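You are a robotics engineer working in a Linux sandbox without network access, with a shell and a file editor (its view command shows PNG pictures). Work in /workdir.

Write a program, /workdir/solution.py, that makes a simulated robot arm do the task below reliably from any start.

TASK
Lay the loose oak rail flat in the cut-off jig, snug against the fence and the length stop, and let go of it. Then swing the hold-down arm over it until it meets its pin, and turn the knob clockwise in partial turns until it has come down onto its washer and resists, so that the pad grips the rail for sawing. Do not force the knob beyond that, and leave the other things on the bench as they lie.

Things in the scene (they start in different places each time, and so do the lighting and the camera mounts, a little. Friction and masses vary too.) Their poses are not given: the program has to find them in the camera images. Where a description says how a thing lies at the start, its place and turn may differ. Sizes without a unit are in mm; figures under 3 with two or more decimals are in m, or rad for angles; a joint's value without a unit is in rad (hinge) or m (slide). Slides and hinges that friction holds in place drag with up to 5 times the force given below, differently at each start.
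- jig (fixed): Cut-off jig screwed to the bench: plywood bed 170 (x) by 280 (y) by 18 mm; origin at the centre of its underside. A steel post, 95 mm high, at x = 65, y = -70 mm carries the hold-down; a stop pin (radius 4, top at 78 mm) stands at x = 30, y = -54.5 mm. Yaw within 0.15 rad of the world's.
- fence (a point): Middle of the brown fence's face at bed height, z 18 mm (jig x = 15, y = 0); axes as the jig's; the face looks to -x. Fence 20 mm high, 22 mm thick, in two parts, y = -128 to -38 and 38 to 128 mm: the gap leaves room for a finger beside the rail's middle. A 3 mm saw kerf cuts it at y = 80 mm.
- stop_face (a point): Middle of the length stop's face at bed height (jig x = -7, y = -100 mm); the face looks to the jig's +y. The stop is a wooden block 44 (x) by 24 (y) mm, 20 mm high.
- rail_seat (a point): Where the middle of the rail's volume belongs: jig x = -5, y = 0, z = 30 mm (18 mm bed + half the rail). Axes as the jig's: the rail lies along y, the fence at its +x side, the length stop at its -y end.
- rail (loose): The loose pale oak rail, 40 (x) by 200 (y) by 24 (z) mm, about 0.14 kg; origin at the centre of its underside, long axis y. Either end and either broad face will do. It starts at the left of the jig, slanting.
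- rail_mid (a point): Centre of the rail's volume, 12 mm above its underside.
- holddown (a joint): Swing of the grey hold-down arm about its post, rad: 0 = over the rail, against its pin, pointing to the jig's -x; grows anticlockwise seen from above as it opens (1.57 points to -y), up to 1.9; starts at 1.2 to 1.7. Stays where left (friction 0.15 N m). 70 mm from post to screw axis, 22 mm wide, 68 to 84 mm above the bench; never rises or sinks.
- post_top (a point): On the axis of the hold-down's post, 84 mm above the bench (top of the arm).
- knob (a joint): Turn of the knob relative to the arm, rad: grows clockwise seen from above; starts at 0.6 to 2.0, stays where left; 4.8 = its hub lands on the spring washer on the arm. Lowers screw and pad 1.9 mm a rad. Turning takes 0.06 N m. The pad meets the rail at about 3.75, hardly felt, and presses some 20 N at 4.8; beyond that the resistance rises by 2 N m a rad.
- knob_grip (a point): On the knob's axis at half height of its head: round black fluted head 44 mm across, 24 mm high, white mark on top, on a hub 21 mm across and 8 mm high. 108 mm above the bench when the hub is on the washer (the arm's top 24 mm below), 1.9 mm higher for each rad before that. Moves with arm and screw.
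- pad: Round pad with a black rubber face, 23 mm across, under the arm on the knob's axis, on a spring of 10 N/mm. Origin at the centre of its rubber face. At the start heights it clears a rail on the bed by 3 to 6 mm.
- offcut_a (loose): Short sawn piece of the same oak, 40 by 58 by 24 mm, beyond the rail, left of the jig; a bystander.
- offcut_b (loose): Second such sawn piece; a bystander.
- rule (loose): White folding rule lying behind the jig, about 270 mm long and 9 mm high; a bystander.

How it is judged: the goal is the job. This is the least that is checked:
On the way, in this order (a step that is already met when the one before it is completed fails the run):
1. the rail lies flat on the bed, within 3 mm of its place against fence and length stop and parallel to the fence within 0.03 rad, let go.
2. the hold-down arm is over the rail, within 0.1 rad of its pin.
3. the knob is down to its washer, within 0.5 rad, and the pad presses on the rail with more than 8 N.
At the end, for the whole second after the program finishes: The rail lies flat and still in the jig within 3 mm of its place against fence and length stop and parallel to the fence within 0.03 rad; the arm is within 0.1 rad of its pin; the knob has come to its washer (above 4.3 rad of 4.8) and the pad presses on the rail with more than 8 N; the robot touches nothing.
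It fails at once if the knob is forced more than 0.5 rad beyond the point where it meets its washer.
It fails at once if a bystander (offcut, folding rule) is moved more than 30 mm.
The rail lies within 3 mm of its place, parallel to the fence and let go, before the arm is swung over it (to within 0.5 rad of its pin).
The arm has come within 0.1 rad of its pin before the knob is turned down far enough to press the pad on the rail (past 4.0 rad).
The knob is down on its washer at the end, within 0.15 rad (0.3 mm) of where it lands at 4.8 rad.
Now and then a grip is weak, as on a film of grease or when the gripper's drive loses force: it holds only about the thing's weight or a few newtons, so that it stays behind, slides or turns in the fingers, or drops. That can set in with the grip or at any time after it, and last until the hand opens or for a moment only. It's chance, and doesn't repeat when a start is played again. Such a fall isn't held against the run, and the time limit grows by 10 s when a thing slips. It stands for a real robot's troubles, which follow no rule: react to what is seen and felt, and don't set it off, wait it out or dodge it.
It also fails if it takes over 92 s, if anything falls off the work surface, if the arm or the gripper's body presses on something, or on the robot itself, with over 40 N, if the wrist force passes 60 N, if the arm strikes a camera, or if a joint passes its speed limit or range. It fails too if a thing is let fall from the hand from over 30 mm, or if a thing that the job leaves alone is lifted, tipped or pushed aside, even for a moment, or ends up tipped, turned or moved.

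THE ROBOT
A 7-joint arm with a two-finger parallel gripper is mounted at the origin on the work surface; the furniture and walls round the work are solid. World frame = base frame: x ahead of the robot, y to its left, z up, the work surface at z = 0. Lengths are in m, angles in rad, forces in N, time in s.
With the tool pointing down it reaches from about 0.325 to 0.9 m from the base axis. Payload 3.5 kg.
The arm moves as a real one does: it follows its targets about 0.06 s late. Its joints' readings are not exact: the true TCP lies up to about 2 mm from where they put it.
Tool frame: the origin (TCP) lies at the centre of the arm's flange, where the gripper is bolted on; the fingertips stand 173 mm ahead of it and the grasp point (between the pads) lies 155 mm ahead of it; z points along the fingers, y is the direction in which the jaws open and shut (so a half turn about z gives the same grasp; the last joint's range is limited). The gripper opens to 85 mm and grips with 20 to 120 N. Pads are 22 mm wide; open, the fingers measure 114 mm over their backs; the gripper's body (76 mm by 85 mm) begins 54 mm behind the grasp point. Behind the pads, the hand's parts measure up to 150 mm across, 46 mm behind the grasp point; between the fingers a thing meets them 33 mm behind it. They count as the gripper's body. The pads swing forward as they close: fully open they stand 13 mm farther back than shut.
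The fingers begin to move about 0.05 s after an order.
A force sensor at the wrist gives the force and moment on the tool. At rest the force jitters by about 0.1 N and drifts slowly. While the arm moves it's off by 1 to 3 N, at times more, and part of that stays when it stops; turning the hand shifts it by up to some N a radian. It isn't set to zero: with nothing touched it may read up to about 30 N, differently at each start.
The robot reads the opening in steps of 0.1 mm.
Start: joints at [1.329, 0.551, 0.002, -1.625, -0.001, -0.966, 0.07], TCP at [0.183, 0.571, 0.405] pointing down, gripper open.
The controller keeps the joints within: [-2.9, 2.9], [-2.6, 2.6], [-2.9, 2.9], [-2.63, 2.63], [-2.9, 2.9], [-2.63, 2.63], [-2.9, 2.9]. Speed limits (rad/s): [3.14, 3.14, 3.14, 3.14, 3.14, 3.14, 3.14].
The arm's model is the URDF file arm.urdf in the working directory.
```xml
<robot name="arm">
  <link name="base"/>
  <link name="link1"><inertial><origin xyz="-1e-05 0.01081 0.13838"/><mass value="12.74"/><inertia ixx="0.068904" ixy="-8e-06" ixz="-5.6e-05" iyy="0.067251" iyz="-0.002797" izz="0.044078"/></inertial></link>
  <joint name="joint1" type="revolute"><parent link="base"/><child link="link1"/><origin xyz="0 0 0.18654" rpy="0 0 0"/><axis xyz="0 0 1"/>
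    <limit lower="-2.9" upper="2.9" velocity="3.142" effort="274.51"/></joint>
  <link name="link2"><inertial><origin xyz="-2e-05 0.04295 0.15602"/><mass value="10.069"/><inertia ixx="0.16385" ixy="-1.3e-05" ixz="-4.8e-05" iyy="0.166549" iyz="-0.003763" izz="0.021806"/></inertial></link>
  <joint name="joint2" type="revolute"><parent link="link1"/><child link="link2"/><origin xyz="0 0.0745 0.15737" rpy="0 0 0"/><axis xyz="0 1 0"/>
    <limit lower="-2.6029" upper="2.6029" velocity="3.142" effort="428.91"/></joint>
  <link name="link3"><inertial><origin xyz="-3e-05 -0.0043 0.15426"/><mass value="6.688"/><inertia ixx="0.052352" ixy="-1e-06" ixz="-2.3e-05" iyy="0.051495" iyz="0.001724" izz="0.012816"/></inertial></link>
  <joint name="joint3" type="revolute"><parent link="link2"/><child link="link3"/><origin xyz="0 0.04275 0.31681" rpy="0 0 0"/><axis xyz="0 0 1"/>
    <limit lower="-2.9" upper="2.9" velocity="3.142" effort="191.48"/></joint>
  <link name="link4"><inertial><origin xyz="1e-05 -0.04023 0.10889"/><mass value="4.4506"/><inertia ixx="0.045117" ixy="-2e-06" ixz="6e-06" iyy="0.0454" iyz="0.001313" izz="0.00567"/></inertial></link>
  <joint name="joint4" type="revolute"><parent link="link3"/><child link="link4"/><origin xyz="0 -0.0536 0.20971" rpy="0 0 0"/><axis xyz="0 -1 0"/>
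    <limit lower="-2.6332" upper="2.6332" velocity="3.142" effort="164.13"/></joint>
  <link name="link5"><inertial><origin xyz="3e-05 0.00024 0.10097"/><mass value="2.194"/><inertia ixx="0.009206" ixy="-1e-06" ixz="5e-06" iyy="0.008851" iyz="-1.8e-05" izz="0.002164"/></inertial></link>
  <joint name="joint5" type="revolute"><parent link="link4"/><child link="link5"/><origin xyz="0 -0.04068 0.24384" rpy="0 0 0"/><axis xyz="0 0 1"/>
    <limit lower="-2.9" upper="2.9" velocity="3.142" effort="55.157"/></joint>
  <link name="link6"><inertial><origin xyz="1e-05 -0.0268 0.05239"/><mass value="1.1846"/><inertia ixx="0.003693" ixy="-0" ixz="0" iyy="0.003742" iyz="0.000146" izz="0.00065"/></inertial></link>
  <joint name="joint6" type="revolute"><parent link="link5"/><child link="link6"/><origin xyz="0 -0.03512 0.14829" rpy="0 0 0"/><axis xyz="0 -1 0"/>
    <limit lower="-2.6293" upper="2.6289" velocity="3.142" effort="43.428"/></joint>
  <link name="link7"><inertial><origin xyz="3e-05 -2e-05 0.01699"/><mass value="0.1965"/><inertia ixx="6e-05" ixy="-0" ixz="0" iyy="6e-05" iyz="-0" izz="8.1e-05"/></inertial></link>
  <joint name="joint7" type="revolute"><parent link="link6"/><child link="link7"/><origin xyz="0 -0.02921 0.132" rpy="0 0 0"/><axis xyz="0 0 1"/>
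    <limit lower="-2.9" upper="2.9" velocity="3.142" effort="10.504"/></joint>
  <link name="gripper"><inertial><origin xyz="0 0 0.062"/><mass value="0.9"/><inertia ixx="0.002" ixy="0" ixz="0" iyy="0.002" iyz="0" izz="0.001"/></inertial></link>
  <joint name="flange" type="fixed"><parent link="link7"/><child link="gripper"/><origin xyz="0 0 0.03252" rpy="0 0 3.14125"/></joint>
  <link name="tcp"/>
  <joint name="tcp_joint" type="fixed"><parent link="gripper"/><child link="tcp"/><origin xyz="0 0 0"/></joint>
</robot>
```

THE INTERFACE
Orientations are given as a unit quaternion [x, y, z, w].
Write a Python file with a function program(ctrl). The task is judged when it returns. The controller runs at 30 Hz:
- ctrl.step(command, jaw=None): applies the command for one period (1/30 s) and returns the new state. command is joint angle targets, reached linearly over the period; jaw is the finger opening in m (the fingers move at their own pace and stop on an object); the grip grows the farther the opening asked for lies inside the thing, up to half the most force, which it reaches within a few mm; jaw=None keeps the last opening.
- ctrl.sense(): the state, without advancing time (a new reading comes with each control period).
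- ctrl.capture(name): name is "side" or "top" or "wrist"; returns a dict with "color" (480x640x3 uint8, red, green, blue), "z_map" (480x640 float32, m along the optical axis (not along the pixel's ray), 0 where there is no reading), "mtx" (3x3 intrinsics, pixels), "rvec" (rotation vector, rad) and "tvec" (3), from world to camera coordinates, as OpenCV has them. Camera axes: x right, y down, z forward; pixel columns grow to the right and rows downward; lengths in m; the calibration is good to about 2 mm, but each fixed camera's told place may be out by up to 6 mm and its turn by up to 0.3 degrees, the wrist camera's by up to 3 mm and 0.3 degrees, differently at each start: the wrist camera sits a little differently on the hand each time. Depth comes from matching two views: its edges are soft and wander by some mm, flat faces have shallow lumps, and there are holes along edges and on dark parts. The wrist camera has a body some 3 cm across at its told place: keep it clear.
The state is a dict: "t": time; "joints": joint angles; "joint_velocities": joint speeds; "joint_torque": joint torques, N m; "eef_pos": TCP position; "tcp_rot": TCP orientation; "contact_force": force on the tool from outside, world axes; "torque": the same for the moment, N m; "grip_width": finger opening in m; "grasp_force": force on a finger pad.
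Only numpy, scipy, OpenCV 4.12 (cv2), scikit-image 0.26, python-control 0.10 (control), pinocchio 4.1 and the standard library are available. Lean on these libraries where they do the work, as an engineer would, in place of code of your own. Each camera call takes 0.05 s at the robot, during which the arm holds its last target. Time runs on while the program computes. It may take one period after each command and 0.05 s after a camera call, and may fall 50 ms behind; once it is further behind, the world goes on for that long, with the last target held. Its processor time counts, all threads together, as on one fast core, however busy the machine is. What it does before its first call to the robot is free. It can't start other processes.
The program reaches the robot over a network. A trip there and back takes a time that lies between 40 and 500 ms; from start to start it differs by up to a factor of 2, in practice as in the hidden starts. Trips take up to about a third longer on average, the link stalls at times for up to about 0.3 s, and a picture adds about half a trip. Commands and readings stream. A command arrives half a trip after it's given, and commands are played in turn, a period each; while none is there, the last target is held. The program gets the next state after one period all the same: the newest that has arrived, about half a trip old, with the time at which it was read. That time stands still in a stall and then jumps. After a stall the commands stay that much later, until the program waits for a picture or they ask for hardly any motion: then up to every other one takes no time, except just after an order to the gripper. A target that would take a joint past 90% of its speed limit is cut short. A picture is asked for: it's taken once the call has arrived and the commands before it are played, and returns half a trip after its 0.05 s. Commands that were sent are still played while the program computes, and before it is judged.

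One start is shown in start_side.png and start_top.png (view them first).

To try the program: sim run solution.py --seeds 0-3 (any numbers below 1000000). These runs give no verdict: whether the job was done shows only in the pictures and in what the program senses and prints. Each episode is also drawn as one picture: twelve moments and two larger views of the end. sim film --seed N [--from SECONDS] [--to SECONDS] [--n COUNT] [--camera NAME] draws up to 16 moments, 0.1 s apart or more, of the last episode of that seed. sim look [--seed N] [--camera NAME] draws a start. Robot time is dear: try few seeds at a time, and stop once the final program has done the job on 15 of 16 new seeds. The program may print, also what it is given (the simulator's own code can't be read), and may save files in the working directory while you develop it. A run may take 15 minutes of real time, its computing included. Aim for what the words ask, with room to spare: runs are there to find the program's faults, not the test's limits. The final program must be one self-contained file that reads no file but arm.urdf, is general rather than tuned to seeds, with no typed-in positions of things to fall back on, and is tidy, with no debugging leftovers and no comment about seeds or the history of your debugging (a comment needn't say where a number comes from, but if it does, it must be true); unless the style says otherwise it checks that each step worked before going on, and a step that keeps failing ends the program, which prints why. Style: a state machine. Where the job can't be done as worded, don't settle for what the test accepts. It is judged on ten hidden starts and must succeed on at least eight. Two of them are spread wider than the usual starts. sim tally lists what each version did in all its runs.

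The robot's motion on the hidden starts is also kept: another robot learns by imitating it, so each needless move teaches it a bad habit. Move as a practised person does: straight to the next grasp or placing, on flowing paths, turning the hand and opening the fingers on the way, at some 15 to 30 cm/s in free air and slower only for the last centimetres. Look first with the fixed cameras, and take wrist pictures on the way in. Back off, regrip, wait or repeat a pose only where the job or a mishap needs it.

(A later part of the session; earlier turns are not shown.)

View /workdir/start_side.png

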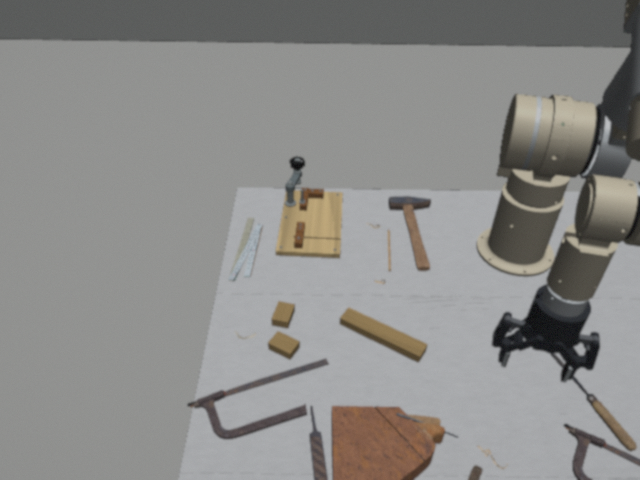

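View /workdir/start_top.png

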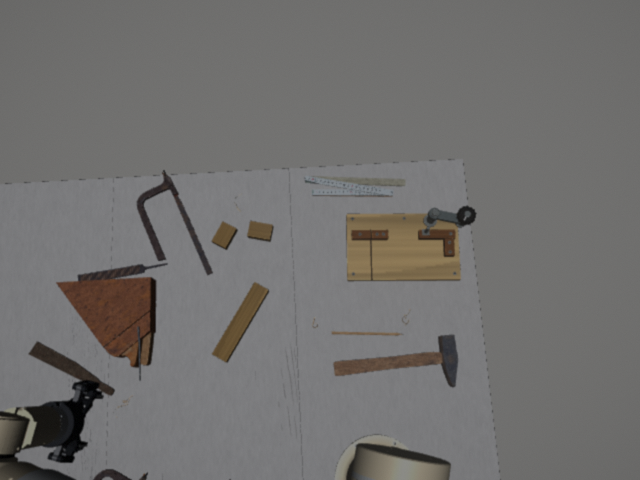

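```bash
cd /workdir; cat > solution.py <<'E'
"""Lay the oak rail in the cut-off jig, swing the hold-down over it and tighten the knob.

A state machine (class Job) on top of a motion layer (class Arm) and picture fitting (class View).

A pose is [x, y, z, yaw, pitch, roll] in the world.  The hand's pose is that of the grasp point,
with x along the jaws' travel, y towards the wrist camera and z up the wrist, so a hand that holds
the rail has the rail's axes.  Lengths are in m, angles in rad, forces in N.
"""
from collections import Counter

import cv2
import numpy as np
import pinocchio as pin
from scipy import ndimage, optimize
from scipy.spatial.transform import Rotation

cv2.setNumThreads(1)

# Robot
DT = 1 / 30
GRASP_POINT = 0.155                 # ahead of the flange
TIP_DEPTH = 0.016                   # fingertips below the grasp point when about half open
PAD_HALF_WIDTH = 0.011
HAND_TO_TOOL = np.array([[0.0, 1, 0], [1, 0, 0], [0, 0, -1]])
WRIST_RANGE = 2.75                  # used part of the last joint's range
SPEED, NEAR_SPEED, TURN_RATE = 0.28, 0.08, 1.9

# Jig, in its own frame.  A block is (x from, x to, y from, y to, top).
BED = (-0.085, 0.085, -0.140, 0.140, 0.018)
FENCES = [(0.015, 0.037, -0.128, -0.038, 0.038), (0.015, 0.037, 0.038, 0.128, 0.038)]
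STOP = (-0.029, 0.015, -0.124, -0.100, 0.038)
SEAT = np.array([-0.005, 0.0, 0.042])           # middle of the seated rail's top face
POST = np.array([0.065, -0.070, 0.0])
SWING_RADIUS = 0.070

# Rail, in a frame at the middle of its top face
RAIL = (-0.020, 0.020, -0.100, 0.100, 0.0)
RAIL_WIDTH, RAIL_HEIGHT = 0.040, 0.024
RAIL_GRIP_DEPTH = 0.002             # grasp point below the top face

# Knob
KNOB_WIDTH = 0.044
KNOB_DOWN = 4.8
KNOB_TOP_DOWN = 0.120               # height of its top when it is on the washer
KNOB_LEAD = 0.0019
KNOB_GRIP_DEPTH = 0.005             # grasp point below its top
KNOB_CLEAR = 0.060                  # opening with which the fingers pass round it
MAX_STROKE = 2.2                    # longest partial turn

CELL = 0.004                        # height map resolution


class Failure(Exception):
    """The job cannot go on."""


# ---------------------------------------------------------------- geometry

def wrap(angle, period=2 * np.pi):
    return (angle + period / 2) % period - period / 2


def make_pose(position, yaw=0.0):
    return np.r_[position, yaw, 0.0, 0.0]


def axes(pose):
    return pin.rpy.rpyToMatrix(pose[5], pose[4], pose[3])


def to_world(pose, points):
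    return np.asarray(points) @ axes(pose).T + pose[:3]


def to_local(pose, points):
    return (np.asarray(points) - pose[:3]) @ axes(pose)


def pose_from(position, rotation, near_yaw):
    roll, pitch, yaw = pin.rpy.matrixToRpy(rotation)
    return np.r_[position, near_yaw + wrap(yaw - near_yaw), pitch, roll]


def compose(pose, local):
    return pose_from(to_world(pose, local[:3]), axes(pose) @ axes(local), pose[3] + local[3])


def relative(base, pose):
    return pose_from(to_local(base, pose[:3]), axes(base).T @ axes(pose), pose[3] - base[3])


def raised(pose, height):
    return pose + [0, 0, height, 0, 0, 0]


def tilt(pose):
    return np.hypot(pose[4], pose[5])


def inside(block, x, y, margin=0.0):
    return ((x > block[0] - margin) & (x < block[1] + margin)
            & (y > block[2] - margin) & (y < block[3] + margin))


def knob_top(angle):
    return KNOB_TOP_DOWN + KNOB_LEAD * (KNOB_DOWN - angle)


def smooth_path(points, durations, blend):
    """Sample a timed polyline each period, with its corners and ends rounded over `blend` s."""
    knots = np.r_[0, np.cumsum(durations)]
    window = np.hanning(round(blend / DT) + 2)[1:-1]
    times = np.arange(2 - len(window), np.ceil(knots[-1] / DT) + len(window)) * DT
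    return np.column_stack([np.convolve(np.interp(times, knots, column), window / window.sum(), "valid")
                            for column in np.array(points, float).reshape(len(knots), -1).T])


# ---------------------------------------------------------------- vision

def fit_plane(points, bands):
    """(a, b, c) of z = a x + b y + c through the points that stay within the narrowing bands."""
    plane = np.array([0, 0, np.median(points[:, 2])])
    design = np.c_[points[:, :2], np.ones(len(points))]
    for band in bands:
        near = abs(design @ plane - points[:, 2]) < band
        if near.sum() >= 10:
            plane = np.linalg.lstsq(design[near], points[near, 2], rcond=None)[0]
    return plane


def outline(blocks):
    """Points along the blocks' free top edges, and their outward normals."""
    points, normals = [], []
    for x0, x1, y0, y1, z in blocks:
        for x, side in ((x0, -1), (x1, 1)):
            for y in np.arange(y0 + 0.004, y1 - 0.003, 0.003):
                points.append((x, y, z))
                normals.append((side, 0, 0))
        for y, side in ((y0, -1), (y1, 1)):
            for x in np.arange(x0 + 0.004, x1 - 0.003, 0.0015):
                points.append((x, y, z))
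                normals.append((0, side, 0))
    points, normals = np.array(points), np.array(normals, float)
    beyond = points + 0.001 * normals
    joined = np.any([inside(b, beyond[:, 0], beyond[:, 1]) & (b[4] >= beyond[:, 2]) for b in blocks], axis=0)
    return points[~joined], normals[~joined]


JIG_OUTLINE = outline([BED, *FENCES, STOP])
RAIL_OUTLINE = outline([RAIL])


class HeightMap:
    """Mean height of a point cloud on a grid round a centre; NaN where nothing was seen."""

    def __init__(self, points, centre, radius):
        size = 2 * int(radius / CELL) + 1
        corner = np.asarray(centre[:2]) - size // 2 * CELL
        cells = np.round((points[:, :2] - corner) / CELL).astype(int)
        keep = (cells >= 0).all(1) & (cells < size).all(1)
        index = cells[keep, 0] * size + cells[keep, 1]
        count = np.bincount(index, minlength=size * size)
        total = np.bincount(index, points[keep, 2], size * size)
        self.height = np.where(count > 0, total / np.maximum(count, 1), np.nan).reshape(size, size)
        self.xy = corner + CELL * np.dstack(np.mgrid[:size, :size])

    def match(self, mask, block, yaws):
        """Best place for the block's footprint, with a free border, in the mask: (score, xy, yaw)."""
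        border = 0.012
        reach = int((np.hypot(block[1], block[3]) + border) / CELL)
        u, v = np.mgrid[-reach:reach + 1, -reach:reach + 1] * CELL
        best = (-np.inf, None, None)
        for yaw in yaws:
            x, y = np.cos(yaw) * u + np.sin(yaw) * v, np.cos(yaw) * v - np.sin(yaw) * u
            body = inside(block, x, y)
            kernel = np.float32(2.0 * body - inside(block, x, y, border)) / np.float32(body.sum())
            score = cv2.filter2D(np.float32(mask), -1, kernel, borderType=cv2.BORDER_CONSTANT)
            peak = np.unravel_index(score.argmax(), score.shape)
            if score[peak] > best[0]:
                best = (score[peak], self.xy[peak], yaw)
        return best


class View:
    """One colour and depth picture, and the fits made in it."""

    def __init__(self, picture, stride):
        self.colour = np.float32(picture["color"])
        self.depth = cv2.medianBlur(picture["z_map"], 3)
        self.matrix = np.asarray(picture["mtx"], float)
        self.rotation = Rotation.from_rotvec(np.ravel(picture["rvec"])).as_matrix()
        self.centre = -self.rotation.T @ np.ravel(picture["tvec"])
        v, u = np.mgrid[:self.depth.shape[0]:stride, :self.depth.shape[1]:stride]
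        z = self.depth[::stride, ::stride]
        u, v, z = u[z > 0], v[z > 0], z[z > 0]
        rays = np.c_[u * z, v * z, z] @ (np.linalg.inv(self.matrix).T @ self.rotation)
        self.points = rays + self.centre

    def shift(self, offset):
        self.centre = self.centre + offset
        self.points = self.points + offset

    def sample(self, points):
        """For a 2-D array of world points: the colour seen there, and how far behind them
        the seen surface lies (negative where they are hidden or have no reading)."""
        seen = (points - self.centre) @ (self.matrix @ self.rotation).T
        u, v = np.float32(seen[..., 0] / seen[..., 2]), np.float32(seen[..., 1] / seen[..., 2])
        return (cv2.remap(self.colour, u, v, cv2.INTER_LINEAR, borderMode=cv2.BORDER_REPLICATE),
                cv2.remap(self.depth, u, v, cv2.INTER_NEAREST) - seen[..., 2])

    def pad_offset(self, hand, opening):
        """Where the empty fingers appear in the hand's frame, less where they are."""
        x, y, z = to_local(hand, self.points).T
        sides = [(abs(side * x - opening / 2 - 0.003) < 0.009) & (abs(y - PAD_HALF_WIDTH) < 0.005)
                 & (abs(z - 0.003) < 0.008) for side in (-1, 1)]
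        if min(side.sum() for side in sides) < 20:
            return None
        across = np.mean([np.median(x[side]) for side in sides])
        along = np.mean([np.median(y[side]) for side in sides]) - PAD_HALF_WIDTH
        return np.array([across, along, 0.0])

    def fit_face(self, pose, block, depth_range):
        """Move and tilt the pose onto the block's top face; None if that is not in view."""
        local = to_local(pose, self.points)
        local = local[inside(block, local[:, 0], local[:, 1], -0.008) & (abs(local[:, 2] - block[4]) < depth_range)]
        if len(local) < 100:
            return None
        a, b, c = fit_plane(local, (depth_range, 0.008, 0.004, 0.002, 0.0015))
        return compose(pose, np.array([0, 0, c - block[4], 0, -np.arctan(a), np.arctan(b)]))

    def edge_offsets(self, pose, points, normals, reach, by_colour):
        """How far outside each outline point its edge is seen; NaN where it is not seen."""
        step = reach / 16
        offsets = np.arange(-24, 25) * step
        lines = to_world(pose, points[:, None] + offsets[:, None] * normals[:, None])
        colour, behind = self.sample(lines)
        rows = np.arange(len(points))
        if by_colour:
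            along = 0.0005 * np.cross(normals, [0, 0, 1]) @ axes(pose).T
            colour += self.sample(lines + along[:, None])[0] + self.sample(lines - along[:, None])[0]
            slope = np.linalg.norm(ndimage.gaussian_filter1d(colour / 3, 2.5, axis=1, order=1), axis=2)[:, 8:-8]
            peak = slope.argmax(1)
            found = ((peak > 0) & (peak < slope.shape[1] - 1) & (slope[rows, peak] > 6000 * step)
                     & (abs(behind[:, 0]) < 0.004) & (behind[:, -1] > -0.004))
            return np.where(found, offsets[peak + 8], np.nan)
        on_top = ndimage.uniform_filter1d(np.float32(abs(behind) < 0.006), 5, axis=1, origin=2)
        lower = ndimage.uniform_filter1d(np.float32(behind > 0.006), 7, axis=1, origin=-3)
        peak = (on_top + lower)[:, 6:-6].argmax(1) + 6
        return np.where((on_top[rows, peak] > 0.9) & (lower[rows, peak] > 0.4), offsets[peak], np.nan)

    def fit_outline(self, pose, edges, reach):
        """Slide and turn the pose in its plane onto the edges: by depth first, then by colour.
        Returns it with the number of points found on edges that fix its x and its y."""
        support = (0, 0)
        for reach, by_colour in ((reach, False), (0.006, False), (0.002, True)):
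            points, normals = edges
            facing = ((to_local(pose, self.centre) - points) * normals).sum(1)
            points, normals = points[facing < 0.002], normals[facing < 0.002]
            offsets = self.edge_offsets(pose, points, normals, reach, by_colour)
            seen = np.isfinite(offsets)
            if seen.sum() < 10:
                break
            points, normals, offsets = points[seen], normals[seen], offsets[seen]
            design = np.c_[normals[:, :2], 10 * (points[:, 0] * normals[:, 1] - points[:, 1] * normals[:, 0])]
            design, offsets = np.vstack([design, 0.5 * np.eye(3)]), np.r_[offsets, 0, 0, 0]
            fit = optimize.least_squares(lambda p: design @ p - 1000 * offsets, np.zeros(3), lambda p: design,
                                         loss="soft_l1", f_scale=0.2, ftol=1e-4)
            dx, dy, turn = fit.x / 1000
            pose = compose(pose, make_pose([dx, dy, 0], 10 * turn))
            if not by_colour:
                agree = abs(fit.fun[:-3]) < 2
                support = tuple(np.count_nonzero(normals[agree, :2], axis=0))
        return pose, support

    def fit_jig(self, guess):
        face = self.fit_face(guess, BED, 0.012)
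        if face is None:
            return None
        guess = make_pose([*guess[:2], face[2]], guess[3])
        jig, (across, along) = self.fit_outline(guess, JIG_OUTLINE, 0.016)
        return jig if across >= 20 and along >= 4 else None

    def fit_rail(self, guess, depth_range, need_end=True):
        face = self.fit_face(guess, RAIL, depth_range)
        if face is None:
            return None
        rail, (across, along) = self.fit_outline(face, RAIL_OUTLINE, 0.010)
        return rail if across >= 15 and (along >= 6 or not need_end) else None

    def find_rail(self, centre, radius, yaws, jig):
        """Rough level pose of a rail-shaped thing that stands proud of the bench and the jig."""
        grid = HeightMap(self.points[self.points[:, 2] < 0.09], centre, radius)
        x, y, _ = np.moveaxis(to_local(jig, np.dstack([grid.xy, np.zeros_like(grid.height)])), 2, 0)
        ground = np.max([inside(b, x, y, 0.003) * b[4] for b in (BED, *FENCES, STOP)], axis=0)
        proud = grid.height > ground + 0.013
        score, xy, yaw = grid.match(proud, RAIL, yaws)
        if score < 0.5:
            return None
        under = proud & (np.linalg.norm(grid.xy - xy, axis=2) < 0.016)
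        return make_pose([*xy, np.median(grid.height[under])], yaw) if under.any() else None

    def find_knob(self, jig):
        """Rough middle of the knob's top: the highest thing within the hold-down's sweep."""
        local = to_local(jig, self.points) - POST
        top = (abs(local[:, 2] - knob_top(2.6)) < 0.012) & (np.hypot(local[:, 0], local[:, 1]) < 0.11)
        return np.median(self.points[top], axis=0) if top.sum() >= 15 else None

    def fit_knob(self, guess):
        """Middle of the knob's top, from its grey cap, and the world heading of its white mark."""
        pixel, size = 0.00025, 241
        plane = np.dstack([*(np.mgrid[:size, :size] - size // 2) * pixel, np.zeros((size, size))])
        grey = cv2.GaussianBlur(self.sample(guess + plane)[0].mean(2), (0, 0), 1.0)
        radius = np.hypot(plane[..., 0], plane[..., 1])
        ring = (radius > 0.009) & (radius < 0.017)
        cap = radius < 0.0065
        contrast = cv2.filter2D(np.log(grey + 20), -1, np.float32(cap / cap.sum() - ring / ring.sum())[50:-50, 50:-50])
        contrast[radius > 0.012] = -1
        peak = np.unravel_index(contrast.argmax(), contrast.shape)
        if contrast[peak] < 0.2:
            return None
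        middle = plane[peak]
        headings = np.arange(360) * np.pi / 180
        spokes = np.c_[np.cos(headings), np.sin(headings), 0 * headings]
        radii = np.arange(0.004, 0.018, pixel / 2)
        for _ in range(2):
            polar = self.sample(guess + middle + radii[:, None] * spokes[:, None])[0].mean(2)
            outer = polar[:, (radii > 0.011) & (radii < 0.016)].mean(1)
            mark = headings[ndimage.uniform_filter1d(outer, 11, mode="wrap").argmax()]
            off_mark = abs(wrap(headings - mark)) > 0.5
            fall = ndimage.gaussian_filter1d(polar[:, radii < 0.011], 2.5, axis=1, order=1)
            rim = radii[fall.argmin(1)][off_mark]
            design = np.c_[spokes[off_mark, :2], np.ones(len(rim))]
            middle = middle + np.r_[np.linalg.lstsq(design, rim, rcond=None)[0][:2], 0]
        if outer.max() < np.median(outer) + 30:
            return None
        weight = np.clip(outer - (outer.max() + np.median(outer)) / 2, 0, None) * ~off_mark
        return guess + middle, np.arctan2(weight @ spokes[:, 1], weight @ spokes[:, 0])


# ---------------------------------------------------------------- motion

class Arm:
    """Streams hand poses to the controller and reads the hand's senses."""

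    def __init__(self, ctrl):
        self.model = pin.buildModelFromUrdf("arm.urdf")
        self.data = self.model.createData()
        self.tcp = self.model.getFrameId("tcp")
        self.ctrl = ctrl
        self.state = ctrl.sense()
        self.joints = np.array(self.state["joints"], float)
        self.pose = self.measured_pose(0.0)
        self.jaw = None
        self.fresh = True
        self.trip = np.inf
        self.wrenches = []
        self.zero = np.zeros(6)
        self.pad_offsets = []

    @property
    def lag(self):
        """Time from a command to the reading of its effect."""
        return self.trip + 0.06 + DT

    @property
    def width(self):
        return self.state["grip_width"]

    def measured_pose(self, near_yaw):
        tool = Rotation.from_quat(self.state["tcp_rot"]).as_matrix()
        return pose_from(self.state["eef_pos"] + GRASP_POINT * tool[:, 2], tool @ HAND_TO_TOOL, near_yaw)

    def wrench(self, readings=2):
        """Force and moment on the hand since the last tare."""
        return np.mean(self.wrenches[-readings:], axis=0) - self.zero

    def tare(self):
        self.zero = np.mean(self.wrenches[-3:], axis=0)

    def solve(self, pose, iterations=2):
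        """Joint angles for a hand pose, near the present ones, with the elbow kept upright."""
        tool = axes(pose) @ HAND_TO_TOOL
        flange = pose[:3] - GRASP_POINT * tool[:, 2]
        joints = self.joints.copy()
        for _ in range(iterations):
            jacobian = pin.computeFrameJacobian(self.model, self.data, joints, self.tcp, pin.LOCAL_WORLD_ALIGNED)
            now = pin.updateFramePlacement(self.model, self.data, self.tcp)
            error = np.r_[flange - now.translation, pin.log3(tool @ now.rotation.T), -joints[2]]
            joints += np.linalg.solve(np.vstack([jacobian, np.eye(7)[2]]), error)
        return joints

    def wrist_angle(self, pose):
        """The last joint's angle in a nearly upright pose, not wrapped."""
        here = self.solve(np.r_[pose[:3], self.pose[3], 0, 0], 8)
        return here[6] - (pose[3] - self.pose[3])

    def step(self, pose):
        joints = self.solve(pose)
        if np.any(abs(joints) > self.model.upperPositionLimit - 0.03) or abs(joints - self.joints).max() > 3 * DT:
            raise Failure("the hand cannot reach the pose that is needed")
        self.joints, self.pose = joints, np.array(pose)
        previous, self.state = self.state, self.ctrl.step(joints, self.jaw)
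        self.fresh = self.state["t"] > previous["t"]
        if self.fresh or not self.wrenches:
            self.wrenches.append(np.r_[self.state["contact_force"], self.state["torque"]])

    def hold(self, duration):
        """Keep still until readings spanning the duration have come in."""
        end = self.state["t"] + duration - DT / 2
        while self.state["t"] < end:
            self.step(self.pose)

    def move(self, *legs, blend=0.4, halt=None):
        """Flow through (pose, speed) legs.  Brakes and returns False as soon as halt() is true."""
        poses = [self.pose] + [pose for pose, _ in legs]
        durations = [max(np.linalg.norm((b - a)[:3]) / speed, abs(b - a)[3:].max() / TURN_RATE, 1e-3)
                     for a, b, (_, speed) in zip(poses, poses[1:], legs)]
        for pose in smooth_path(poses, durations, blend):
            stride = pose - self.pose
            self.step(pose)
            if halt is not None and halt():
                for share in (0.7, 0.4, 0.15):
                    self.step(self.pose + share * stride)
                return False
        return True

    def settle(self):
        """Wait until the readings show the hand at its target."""
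        for _ in range(30):
            error = self.measured_pose(self.pose[3]) - self.pose
            if self.fresh and np.linalg.norm(error[:3]) < 0.0006 and abs(error[3]) < 0.004:
                return
            self.step(self.pose)

    def grip(self, size):
        """Close on a thing of this size; True if the fingers are pressing on it."""
        self.jaw = size - 0.010
        end, widths = self.state["t"] + self.lag + 0.8, []
        while self.state["t"] < end:
            self.step(self.pose)
            if self.fresh:
                widths.append(self.width)
                if len(widths) > 2 and np.ptp(widths[-3:]) < 0.0003 and self.state["grasp_force"] > 20:
                    break
        return abs(self.width - size) < 0.004 and self.state["grasp_force"] > 10

    def release(self, opening):
        """Open the fingers and wait until they are clear of the thing."""
        start = self.width
        self.jaw = min(max(opening, start + 0.008), 0.085)
        end = self.state["t"] + self.lag + 0.6
        while self.width < min(start + 0.004, 0.084) and self.state["t"] < end:
            self.step(self.pose)

    def touch(self, direction, travel, threshold=4.0):
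        """Creep along a direction until something resists, and rest lightly against it."""
        start, before = self.pose, self.wrench(3)[:3]
        motion = np.r_[direction, 0, 0, 0]
        stride = min(0.005, 0.0008 / self.lag) * DT
        distance, waited = 0.0, 0.0
        while (before - self.wrench()[:3]) @ direction < threshold:
            if waited > self.lag:
                return False
            if self.fresh:
                waited += DT * (distance >= travel)
                distance = min(distance + stride, travel)
            self.step(start + distance * motion)
        reached = (self.measured_pose(self.pose[3]) - self.pose) @ motion
        self.step(self.pose + max(reached, -0.001) * motion)
        self.hold(self.lag)
        return True

    def look(self, camera="wrist", empty_hand=True):
        """Take a picture.  Wrist pictures are aligned with the hand by the fingers seen in them."""
        before = self.state["t"]
        picture = self.ctrl.capture(camera)
        self.state = self.ctrl.sense()
        self.trip = min(self.trip, max(self.state["t"] - before - 0.05, 0.04))
        view = View(picture, 2 if camera == "wrist" else 1)
        if camera == "wrist":
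            hand = self.measured_pose(self.pose[3])
            offset = view.pad_offset(hand, self.width) if empty_hand else None
            if offset is not None:
                self.pad_offsets.append(offset)
            if self.pad_offsets:
                view.shift(-axes(hand) @ np.median(self.pad_offsets, axis=0))
        return view


# ---------------------------------------------------------------- the job

class Job:
    """Each state is a method that does one step, checks it and returns the next state."""

    def __init__(self, ctrl):
        self.arm = Arm(ctrl)
        self.setbacks = Counter()
        self.jig = None             # pose of the jig
        self.rail = None            # pose of the rail's top face
        self.rail_known = True      # False once it has left the fingers unasked
        self.in_hand = None         # pose of the rail in the hand
        self.grasp = None           # hand pose and opening for the rail
        self.knob = None            # middle of the knob's top
        self.swing = None           # angle of the hold-down arm
        self.turn = None            # angle of the knob
        self.at_pin = False
        self.resisted = False

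    def run(self):
        state = self.survey
        while state is not None:
            state = state()

    def report(self, text):
        print(f"{self.arm.state['t']:5.1f} s  {text}")

    def retry(self, state, reason, limit=3):
        self.report(reason)
        self.setbacks[reason] += 1
        if self.setbacks[reason] > limit:
            raise Failure(f"{reason} ({limit + 1} times)")
        return state

    # ---- rail

    def survey(self):
        """Find jig, knob and rail roughly with the top camera."""
        view = self.arm.look("top")
        bench = view.points[abs(view.points[:, 2]) < 0.015][::20]
        view.points = view.points[(view.points[:, 2] > -0.03) & (view.points[:, 2] < 0.15)]
        plane = fit_plane(bench, (0.012, 0.005, 0.004))
        view.points[:, 2] -= view.points[:, :2] @ plane[:2] + plane[2]

        grid = HeightMap(view.points, (0.45, 0.0), 0.45)
        score, xy, yaw = grid.match((grid.height > 0.011) & (grid.height < 0.045), BED, np.arange(-0.3, 0.31, 0.03))
        if score < 0.6:
            return self.retry(self.survey, "the top camera does not show the jig")
        self.jig = make_pose([*xy, 0], yaw)
        knob = view.find_knob(self.jig)
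        if knob is None:
            return self.retry(self.survey, "the top camera does not show the knob")
        self.swing, self.turn = self.swing_at(knob), 1.3
        self.rail = view.find_rail(to_world(self.jig, [-0.08, 0.30, 0]), 0.32, np.arange(0, np.pi, 0.07), self.jig)
        if self.rail is None:
            return self.retry(self.survey, "the top camera does not show the rail")
        return self.view_rail

    def reachable(self, rail):
        """The rail's pose, end for end if that suits the jig's heading or the wrist's range better."""
        yaw = self.jig[3] + wrap(rail[3] - self.jig[3], np.pi)
        wrist = self.arm.wrist_angle(make_pose(rail[:3], yaw))
        if abs(wrist) > WRIST_RANGE - 0.1:
            yaw += np.pi * np.sign(wrist)
        keep = np.cos(yaw - rail[3]) > 0
        return np.r_[rail[:3], yaw, rail[4:] * (1 if keep else -1)]

    def view_rail(self):
        """Come in over the rail, measure it with the wrist camera and choose the grasp."""
        arm = self.arm
        guess = self.reachable(self.rail)
        misses = self.setbacks["the wrist camera does not show the rail"]
        height = (0.15 if self.rail_known else 0.21) + 0.05 * misses
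        over = make_pose([*guess[:2], height], guess[3])
        arm.jaw = 0.058
        if arm.pose[2] < 0.14:
            arm.move((np.r_[arm.pose[:2], 0.14, arm.pose[3:]], SPEED), (over, SPEED))
        else:
            arm.move((over, SPEED), blend=0.5)
        view = arm.look()
        if self.rail_known:
            guess = view.find_rail(guess, 0.14, guess[3] + np.arange(-0.12, 0.13, 0.03), self.jig)
        else:
            guess = view.find_rail(guess, 0.26, np.arange(0, np.pi, 0.05), self.jig)
        rail = None if guess is None else view.fit_rail(guess, 0.025)
        if rail is None:
            self.rail, self.rail_known = (self.rail if guess is None else guess), False
            return self.retry(self.view_rail, "the wrist camera does not show the rail")
        self.rail, self.rail_known = self.reachable(rail), True
        self.grasp = self.choose_grasp(view)
        return self.pick_rail

    def choose_grasp(self, view):
        """The grasp nearest the rail's middle where both fingers have room: (pose, opening)."""
        if tilt(self.rail) > 0.6:
            raise Failure("the rail lies too steeply to be gripped")
        x, y, z = to_local(self.rail, view.points).T
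        tall = (z > -RAIL_GRIP_DEPTH - TIP_DEPTH - 0.001) & (z < 0.08) & (abs(x) > RAIL_WIDTH / 2 + 0.004)
        x, y = x[tall], y[tall]
        for along in (0, 0.008, -0.008, 0.016, -0.016, 0.03, -0.03, 0.045, -0.045, 0.06, -0.06):
            for opening in (0.058, 0.050):
                if np.count_nonzero((abs(x) < opening / 2 + 0.018) & (abs(y - along) < 0.017)) < 8:
                    return compose(self.rail, make_pose([0, along, -RAIL_GRIP_DEPTH])), opening
        raise Failure("there is no room for the fingers beside the rail")

    def pick_rail(self):
        arm = self.arm
        grasp, arm.jaw = self.grasp
        arm.move((compose(grasp, make_pose([0, 0, 0.06])), SPEED),
                 (compose(grasp, make_pose([0, 0, 0.015])), 0.2), (grasp, NEAR_SPEED), blend=0.3)
        if not arm.grip(RAIL_WIDTH):
            arm.release(self.grasp[1])
            if abs(arm.width - RAIL_WIDTH) < 0.02 and not self.setbacks["the grip on the rail did not hold"]:
                self.retry(None, "the grip on the rail did not hold")
                if arm.grip(RAIL_WIDTH):
                    self.in_hand = relative(grasp, self.rail)
                    return self.carry_rail
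                arm.release(self.grasp[1])
            return self.retry(self.view_rail, "the grip on the rail did not hold")
        self.in_hand = relative(grasp, self.rail)
        return self.carry_rail

    def rail_gone(self):
        return self.arm.width < RAIL_WIDTH - 0.004

    def lose_rail(self):
        self.rail, self.rail_known = compose(self.arm.measured_pose(self.arm.pose[3]), self.in_hand), False
        self.rail[4:] = 0
        return self.retry(self.view_rail, "the rail slipped out of the fingers")

    def hand_for(self, rail_in_jig):
        """Hand pose that puts the middle of the held rail's top here, square to the jig."""
        return compose(compose(self.jig, make_pose(rail_in_jig)), relative(self.in_hand, np.zeros(6)))

    def carry_rail(self):
        """Bring the rail over the bed, beside the fence, and measure both in one picture."""
        arm = self.arm
        hover = self.hand_for(SEAT + [-0.028, 0.012, 0.058])
        lift = np.r_[arm.pose[:2], max(hover[2] - 0.01, arm.pose[2] + 0.05), arm.pose[3:]]
        if not arm.move((lift, 0.22), (hover, SPEED), halt=self.rail_gone):
            return self.lose_rail()
        view = arm.look(empty_hand=False)
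        hand = arm.measured_pose(arm.pose[3])
        held = view.fit_rail(compose(hand, self.in_hand), 0.03, need_end=False)
        if self.rail_gone() or held is None:
            return self.lose_rail()
        jig = view.fit_jig(self.jig)
        if jig is None:
            return self.retry(self.carry_rail, "the wrist camera does not show the jig")
        self.jig = jig
        seen = relative(hand, held)
        slip = relative(self.in_hand, seen)
        self.report(f"slip {slip * 1000}")
        if tilt(slip) < 0.012:
            seen[4:] = self.in_hand[4:]
        self.in_hand = seen
        if tilt(slip) > 0.05 or abs(slip[2]) > 0.006:
            return self.retry(self.set_rail_down, "the rail has moved in the fingers")
        return self.seat_rail if abs(seen[1]) < 0.02 else self.set_rail_down

    def lower_rail(self, gap):
        """Lower the held rail onto the bed, this far (x, y) from its seat; False if it fell."""
        arm = self.arm
        spot = self.hand_for(SEAT + [*gap, 0.002])
        if not arm.move((raised(spot, 0.030), 0.2), (raised(spot, 0.008), 0.12), (spot, 0.05),
                        blend=0.3, halt=self.rail_gone):
            return False
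        arm.settle()
        arm.tare()
        self.report(f"bed {arm.touch(np.array([0, 0, -1.0]), 0.005)} {(arm.pose - spot) * 1000}")
        return not self.rail_gone()

    def set_rail_down(self):
        """Put a badly held rail on the open part of the bed, to grip it afresh."""
        if not self.lower_rail((-0.028, 0.012)):
            return self.lose_rail()
        self.arm.release(0.058)
        self.rail = compose(self.arm.pose, self.in_hand)
        return self.view_rail

    def seat_rail(self):
        """Lay the rail on the bed, slide it to the fence and then to the stop, and let go."""
        arm = self.arm
        if not self.lower_rail((-0.0025, 0.003)):
            return self.lose_rail()
        jig_axes = axes(self.jig)
        p = arm.pose
        fence = arm.touch(jig_axes[:, 0], 0.005)
        stop = arm.touch(-jig_axes[:, 1], 0.007)
        self.report(f"fence felt: {fence}, stop felt: {stop} {relative(p, arm.pose) * 1000}")
        arm.release(0.058)
        self.rail = compose(arm.pose, self.in_hand)
        return self.view_holddown

    # ---- hold-down

    def swing_at(self, knob):
        x, y, _ = POST - to_local(self.jig, knob)
        return np.arctan2(y, x)

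    def knob_at(self, swing):
        return to_world(self.jig, POST + [-SWING_RADIUS * np.cos(swing), -SWING_RADIUS * np.sin(swing),
                                          knob_top(self.turn)])

    def read_knob(self, view, guess):
        """Update the knob's place and the two angles from a picture; False if it is not seen."""
        found = view.fit_knob(guess)
        if found is None:
            return False
        self.knob, mark = found
        self.swing = self.swing_at(self.knob)
        turn = self.jig[3] + np.pi + self.swing - mark      # at 0 the mark points away from the post
        self.turn = wrap(turn - 2.9) + 2.9
        self.report(f"knob {to_local(self.jig, self.knob) * 1000} r {np.linalg.norm((to_local(self.jig, self.knob) - POST)[:2]) * 1000:.2f} swing {self.swing:.3f} turn {self.turn:.3f} hand {to_local(self.arm.pose, self.knob) * 1000}")
        return True

    def rail_seated(self, view):
        rail = view.fit_rail(compose(self.jig, make_pose(SEAT)), 0.02, need_end=False)
        if rail is None:
            return False
        self.rail = rail
        x, y, z, yaw, _, _ = error = relative(compose(self.jig, make_pose(SEAT)), rail)
        self.report(f"seat {error * 1000}")
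        return max(abs(x), abs(y), abs(z)) < 0.002 and abs(yaw) < 0.015 and tilt(error) < 0.04

    def view_holddown(self):
        """Rise over the knob; check the rail's seat and measure the hold-down."""
        arm = self.arm
        knob = self.knob_at(self.swing)
        over = make_pose(knob + [0, 0, 0.05], self.jig[3] + self.swing - np.pi / 2)
        clear = np.r_[arm.pose[:2], max(arm.pose[2], over[2] - 0.025), arm.pose[3:]]
        arm.move((clear, SPEED), (over, SPEED))
        arm.jaw = KNOB_CLEAR
        view = arm.look()
        jig = view.fit_jig(self.jig)
        self.report(f"jig change {relative(self.jig, jig) * 1000}")
        if jig is not None:
            self.jig = jig
        if self.swing > 0.6 and not self.rail_seated(view):
            self.rail_known = False
            return self.retry(self.view_rail, "the rail is not in its seat")
        knob = view.find_knob(self.jig)
        if knob is None or not self.read_knob(view, knob):
            return self.retry(self.view_holddown, "the wrist camera does not show the knob")
        return self.grip_knob

    def grip_knob(self):
        """Come down on the knob with the jaws square to the hold-down arm."""
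        arm = self.arm
        grasp = make_pose(self.knob - [0, 0, KNOB_GRIP_DEPTH], self.jig[3] + self.swing - np.pi / 2)
        arm.move((raised(grasp, 0.028), 0.2), (grasp, 0.1), blend=0.3)
        arm.settle()
        arm.tare()
        if not arm.grip(KNOB_WIDTH):
            return self.lose_knob("the grip on the knob did not hold")
        return self.turn_knob if self.at_pin and self.swing < 0.04 else self.swing_arm

    def lose_knob(self, reason):
        self.arm.release(KNOB_CLEAR)
        return self.retry(self.view_holddown, reason)

    def give_way(self, directions):
        """One period's yielding of the hand to the force on it along the given unit directions."""
        if not self.arm.fresh:
            return np.zeros(6)
        load = directions @ self.arm.wrench()[:3]
        excess = load - np.clip(load, -4, 4)
        return np.r_[np.clip(excess * 0.00002 / self.arm.lag, -0.008, 0.008) @ directions * DT, 0, 0, 0]

    def swing_arm(self):
        """Lead the knob round the post, the hand turning with it, until the arm meets its pin."""
        arm = self.arm
        start, first, held = arm.pose, self.swing, arm.width
        offset = np.r_[start[:3] - self.knob_at(first), 0, 0, 0]

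        def lead(swing):
            nonlocal offset
            offset = offset + self.give_way(axes(arm.pose)[:, 1:].T)
            arm.step(make_pose(self.knob_at(swing), start[3] + swing - first) + offset)
            self.swing = swing
            return arm.wrench()[:3] @ -axes(arm.pose)[:, 0]

        near = min(first, 0.05)
        drag = []
        for swing, in smooth_path([first, near], [(first - near) / 1.5 + 1e-3], 0.4):
            drag.append(lead(swing))
            if abs(drag[-1]) > 30 or abs(arm.width - held) > 0.003:
                return self.lose_knob("the hold-down arm does not follow the hand")
        stride = min(0.07, 0.011 / arm.lag) * DT
        self.at_pin = False
        while self.swing > -0.06 and not self.at_pin:
            drag.append(lead(self.swing - stride * arm.fresh))
            self.at_pin = self.swing < 0.025 and drag[-1] > max(np.median(drag), 0) + 6
        self.report(f"pin {self.at_pin} at {self.swing:.3f} drag {np.median(drag):.1f}")
        if not self.at_pin:
            return self.lose_knob("the pin was not felt")
        lead(self.swing + stride * arm.lag / DT)
        return self.turn_knob

    def turn_knob(self):
        """One partial turn; the last one ends slowly, when the washer is felt."""
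        arm = self.arm
        if not self.read_knob(arm.look(empty_hand=False), np.r_[arm.pose[:2], self.jig[2] + knob_top(self.turn)]):
            return self.lose_knob("the wrist camera does not show the knob")
        if self.swing > 0.04:
            self.at_pin = False
            return self.lose_knob("the hold-down arm is short of its pin")
        left = KNOB_DOWN - self.turn
        room = WRIST_RANGE - arm.joints[6]
        last = left <= MAX_STROKE and left + 0.25 <= room
        stroke = max(left - 0.1, 0) if last else min(left / max(np.ceil(left / MAX_STROKE), 2), room)
        start, first = arm.pose, self.turn
        offset = np.zeros(6)

        def twist(angle):
            nonlocal offset
            offset = offset + self.give_way(np.eye(3))
            arm.step(start + [0, 0, -KNOB_LEAD * angle, -angle, 0, 0] + offset)
            self.turn = first + angle
            return arm.wrench()[5]

        for angle, in smooth_path([0, stroke], [stroke / 1.7 + 1e-3], 0.4):
            if twist(angle) > 0.9:
                return self.lose_knob("the knob resists early")
        if not last:
            return self.regrip_knob
        stride = min(0.2, 0.032 / arm.lag) * DT
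        moments, self.resisted = [], False
        while self.turn < KNOB_DOWN + 0.25 and not self.resisted:
            moments.append(twist(self.turn - first + stride * arm.fresh))
            self.resisted = self.turn > KNOB_DOWN - 0.04 and moments[-1] > min(moments) + 0.08
        self.report(f"resisted {self.resisted} at {self.turn:.3f}")
        if not self.resisted:
            self.retry(None, "the knob slipped in the fingers")
            self.turn = KNOB_DOWN - 0.5
            return self.regrip_knob
        return self.finish

    def regrip_knob(self):
        """Open, turn the hand back as far as the next partial turn needs, and grip again."""
        arm = self.arm
        arm.release(KNOB_CLEAR)
        needed = min(KNOB_DOWN - self.turn, MAX_STROKE) + 0.5
        back = max(needed - (WRIST_RANGE - arm.joints[6]), 0)
        arm.move((arm.pose + [0, 0, 0, back, 0, 0], SPEED), blend=0.3)
        arm.settle()
        arm.tare()
        if not arm.grip(KNOB_WIDTH):
            return self.lose_knob("the grip on the knob did not hold")
        return self.turn_knob

    def finish(self):
        """Let go, rise clear and check knob and arm."""
        arm = self.arm
        arm.release(KNOB_CLEAR)
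        arm.move((raised(arm.pose, 0.06), 0.2))
        view = arm.look()
        knob = view.find_knob(self.jig)
        if knob is None or not self.read_knob(view, knob):
            return self.retry(self.view_holddown, "the wrist camera does not show the knob")
        if self.turn < KNOB_DOWN - 0.07 or self.swing > 0.05:
            return self.retry(self.grip_knob, "the hold-down is not home")
        self.report(f"done: arm at {self.swing:.3f} rad, knob at {self.turn:.2f} rad")
        return None


def program(ctrl):
    job = Job(ctrl)
    try:
        job.run()
    except Failure as failure:
        print(f"stopped: {failure}")
E
cat > dev/off1.py <<'E'
import sys;sys.path.insert(0,'.')
from solution import *;import pickle,glob,time
np.set_printoptions(precision=2,suppress=True,linewidth=160)
class C:
    def __init__(s,p,st):s.p=p;s.s=st
    def sense(s):return s.s
    def capture(s,n):return s.p
for f in sorted(glob.glob('data/p*')):
    L,pics=pickle.load(open(f,'rb'));c=C(pics[0],L[0][1]);j=Job(c);t=time.time();j.survey();print('survey',time.time()-t,j.jig*1e3,j.rail*1e3,j.swing)
    for i,p in zip([74,137,188,248,323],pics[2:]):
        c.p=p;c.s=L[i][1];t=time.time();v=j.arm.look();print(' pad',j.arm.pad_offsets[-1]*1e3,time.time()-t);t=time.time()
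        if i==74:
            g=v.find_rail(j.rail,.14,j.rail[3]+np.arange(-.12,.13,.03),j.jig);print('  rail',g*1e3,v.fit_rail(g,.025)*1e3,time.time()-t)
        else:
            jj=v.fit_jig(j.jig);print('  jig',jj*1e3,time.time()-t);j.jig=jj;t=time.time()
            if i>137: j.read_knob(v,v.find_knob(jj));print('  t',time.time()-t)
E
python dev/off1.py
```

```text
survey 0.17375969886779785 [ 530.   32.    0. -150.    0.    0.] [479.73 300.59  21.42 910.     0.     0.  ] 1.681062236208998
 pad [ 1.43 -2.17  0.  ] 0.00651240348815918
  rail [475.73 296.59  23.4  910.     0.     0.  ] [475.24 298.24  23.39 915.3   -0.71  -0.95] 0.01918768882751465
 pad [ 1.12 -2.08  0.  ] 0.005126476287841797
  jig [ 526.5    30.61   -0.41 -124.82    0.      0.  ] 0.016513347625732422
 pad [ 1.29 -2.09  0.  ] 0.0035719871520996094
  jig [ 527.76   31.16   -0.97 -124.01    0.      0.  ] 0.012708187103271484
  7.0 s  knob [  72.49 -139.7   126.19] r 70.10 swing 1.678 turn 1.547 hand [ 590.89 -528.36 -124.3 ]
  t 0.012177228927612305
 pad [ 1.33 -2.15  0.  ] 0.0031986236572265625
  jig [ 526.75   30.55   -0.84 -123.43    0.      0.  ] 0.013697147369384766
  9.1 s  knob [  72.92 -139.31  126.22] r 69.76 swing 1.685 turn 1.551 hand [ 590.53 -528.73 -124.14]
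  t 0.01304316520690918
 pad [ 0.4  -2.13  0.  ] 0.00380706787109375
  jig [ 526.41   31.35   -0.46 -123.53    0.      0.  ] 0.013310432434082031
 11.7 s  knob [  73.77 -139.61  125.27] r 70.16 swing 1.696 turn 1.567 hand [ 590.84 -528.22 -124.71]
  t 0.012174129486083984
survey 0.15358901023864746 [518. -76.   0.  30.   0.   0.] [ 361.04  249.47   24.34 1260.      0.      0.  ] 1.2382607548010347
 pad [0.59 0.   0.  ] 0.005561351776123047
  rail [ 361.04  253.47   25.61 1260.      0.      0.  ] [ 356.54  255.12   25.58 1257.35    2.14   -1.2 ] 0.01766371726989746
 pad [0.25 0.23 0.  ] 0.0032074451446533203
  jig [513.83 -66.99   1.43  26.12  -0.     0.  ] 0.015064477920532227
 pad [0.7  0.12 0.  ] 0.003012418746948242
  jig [514.55 -67.36   1.13  25.07  -0.     0.  ] 0.012476921081542969
  7.0 s  knob [  49.26 -138.27  125.97] r 70.06 swing 1.344 turn 1.509 hand [ 603.18 -616.74 -123.67]
  t 0.012118339538574219
 pad [0.21 0.19 0.  ] 0.003030538558959961
  jig [514.07 -67.3    1.5   25.83  -0.     0.  ] 0.014493703842163086
  9.1 s  knob [  49.29 -138.79  125.4 ] r 70.56 swing 1.346 turn 1.512 hand [ 603.01 -617.23 -123.88]
  t 0.012916326522827148
 pad [0.1  0.27 0.  ] 0.0032546520233154297
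  jig [514.09 -67.03   1.52  25.02  -0.     0.  ] 0.014568805694580078
 11.7 s  knob [  49.32 -138.09  125.59] r 69.88 swing 1.344 turn 1.508 hand [ 602.64 -616.38 -123.65]
  t 0.012133359909057617
survey 0.14523959159851074 [ 542.   72.    0. -150.    0.    0.] [ 351.73  300.59   23.63 1120.      0.      0.  ] 1.709070820687779
 pad [0.35 0.42 0.  ] 0.0033059120178222656
  rail [ 351.73  296.59   21.89 1150.      0.      0.  ] [ 353.14  295.53   21.91 1151.61    3.82   -1.87] 0.01671457290649414
 pad [ 0.43 -0.04  0.  ] 0.003330707550048828
  jig [ 544.99   70.82   -2.23 -121.99    0.      0.  ] 0.014983654022216797
 pad [0.18 0.26 0.  ] 0.0030193328857421875
  jig [ 545.53   71.15   -2.76 -122.03    0.      0.  ] 0.013052225112915039
  7.0 s  knob [  72.84 -139.5   125.37] r 69.94 swing 1.683 turn 1.895 hand [ 596.2  -484.37 -126.27]
  t 0.013109445571899414
 pad [0.29 0.23 0.  ] 0.0035767555236816406
  jig [ 545.13   70.8    -2.39 -120.46    0.      0.  ] 0.014570474624633789
  9.1 s  knob [  72.9  -139.89  124.88] r 70.33 swing 1.683 turn 1.896 hand [ 596.26 -485.04 -126.42]
  t 0.012260675430297852
 pad [-0.11  0.69  0.  ] 0.0030281543731689453
  jig [ 544.52   71.38   -2.25 -122.46    0.      0.  ] 0.014098644256591797
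 11.7 s  knob [  73.32 -139.46  125.01] r 69.96 swing 1.690 turn 1.908 hand [ 595.58 -484.37 -126.13]
  t 0.012810707092285156
```

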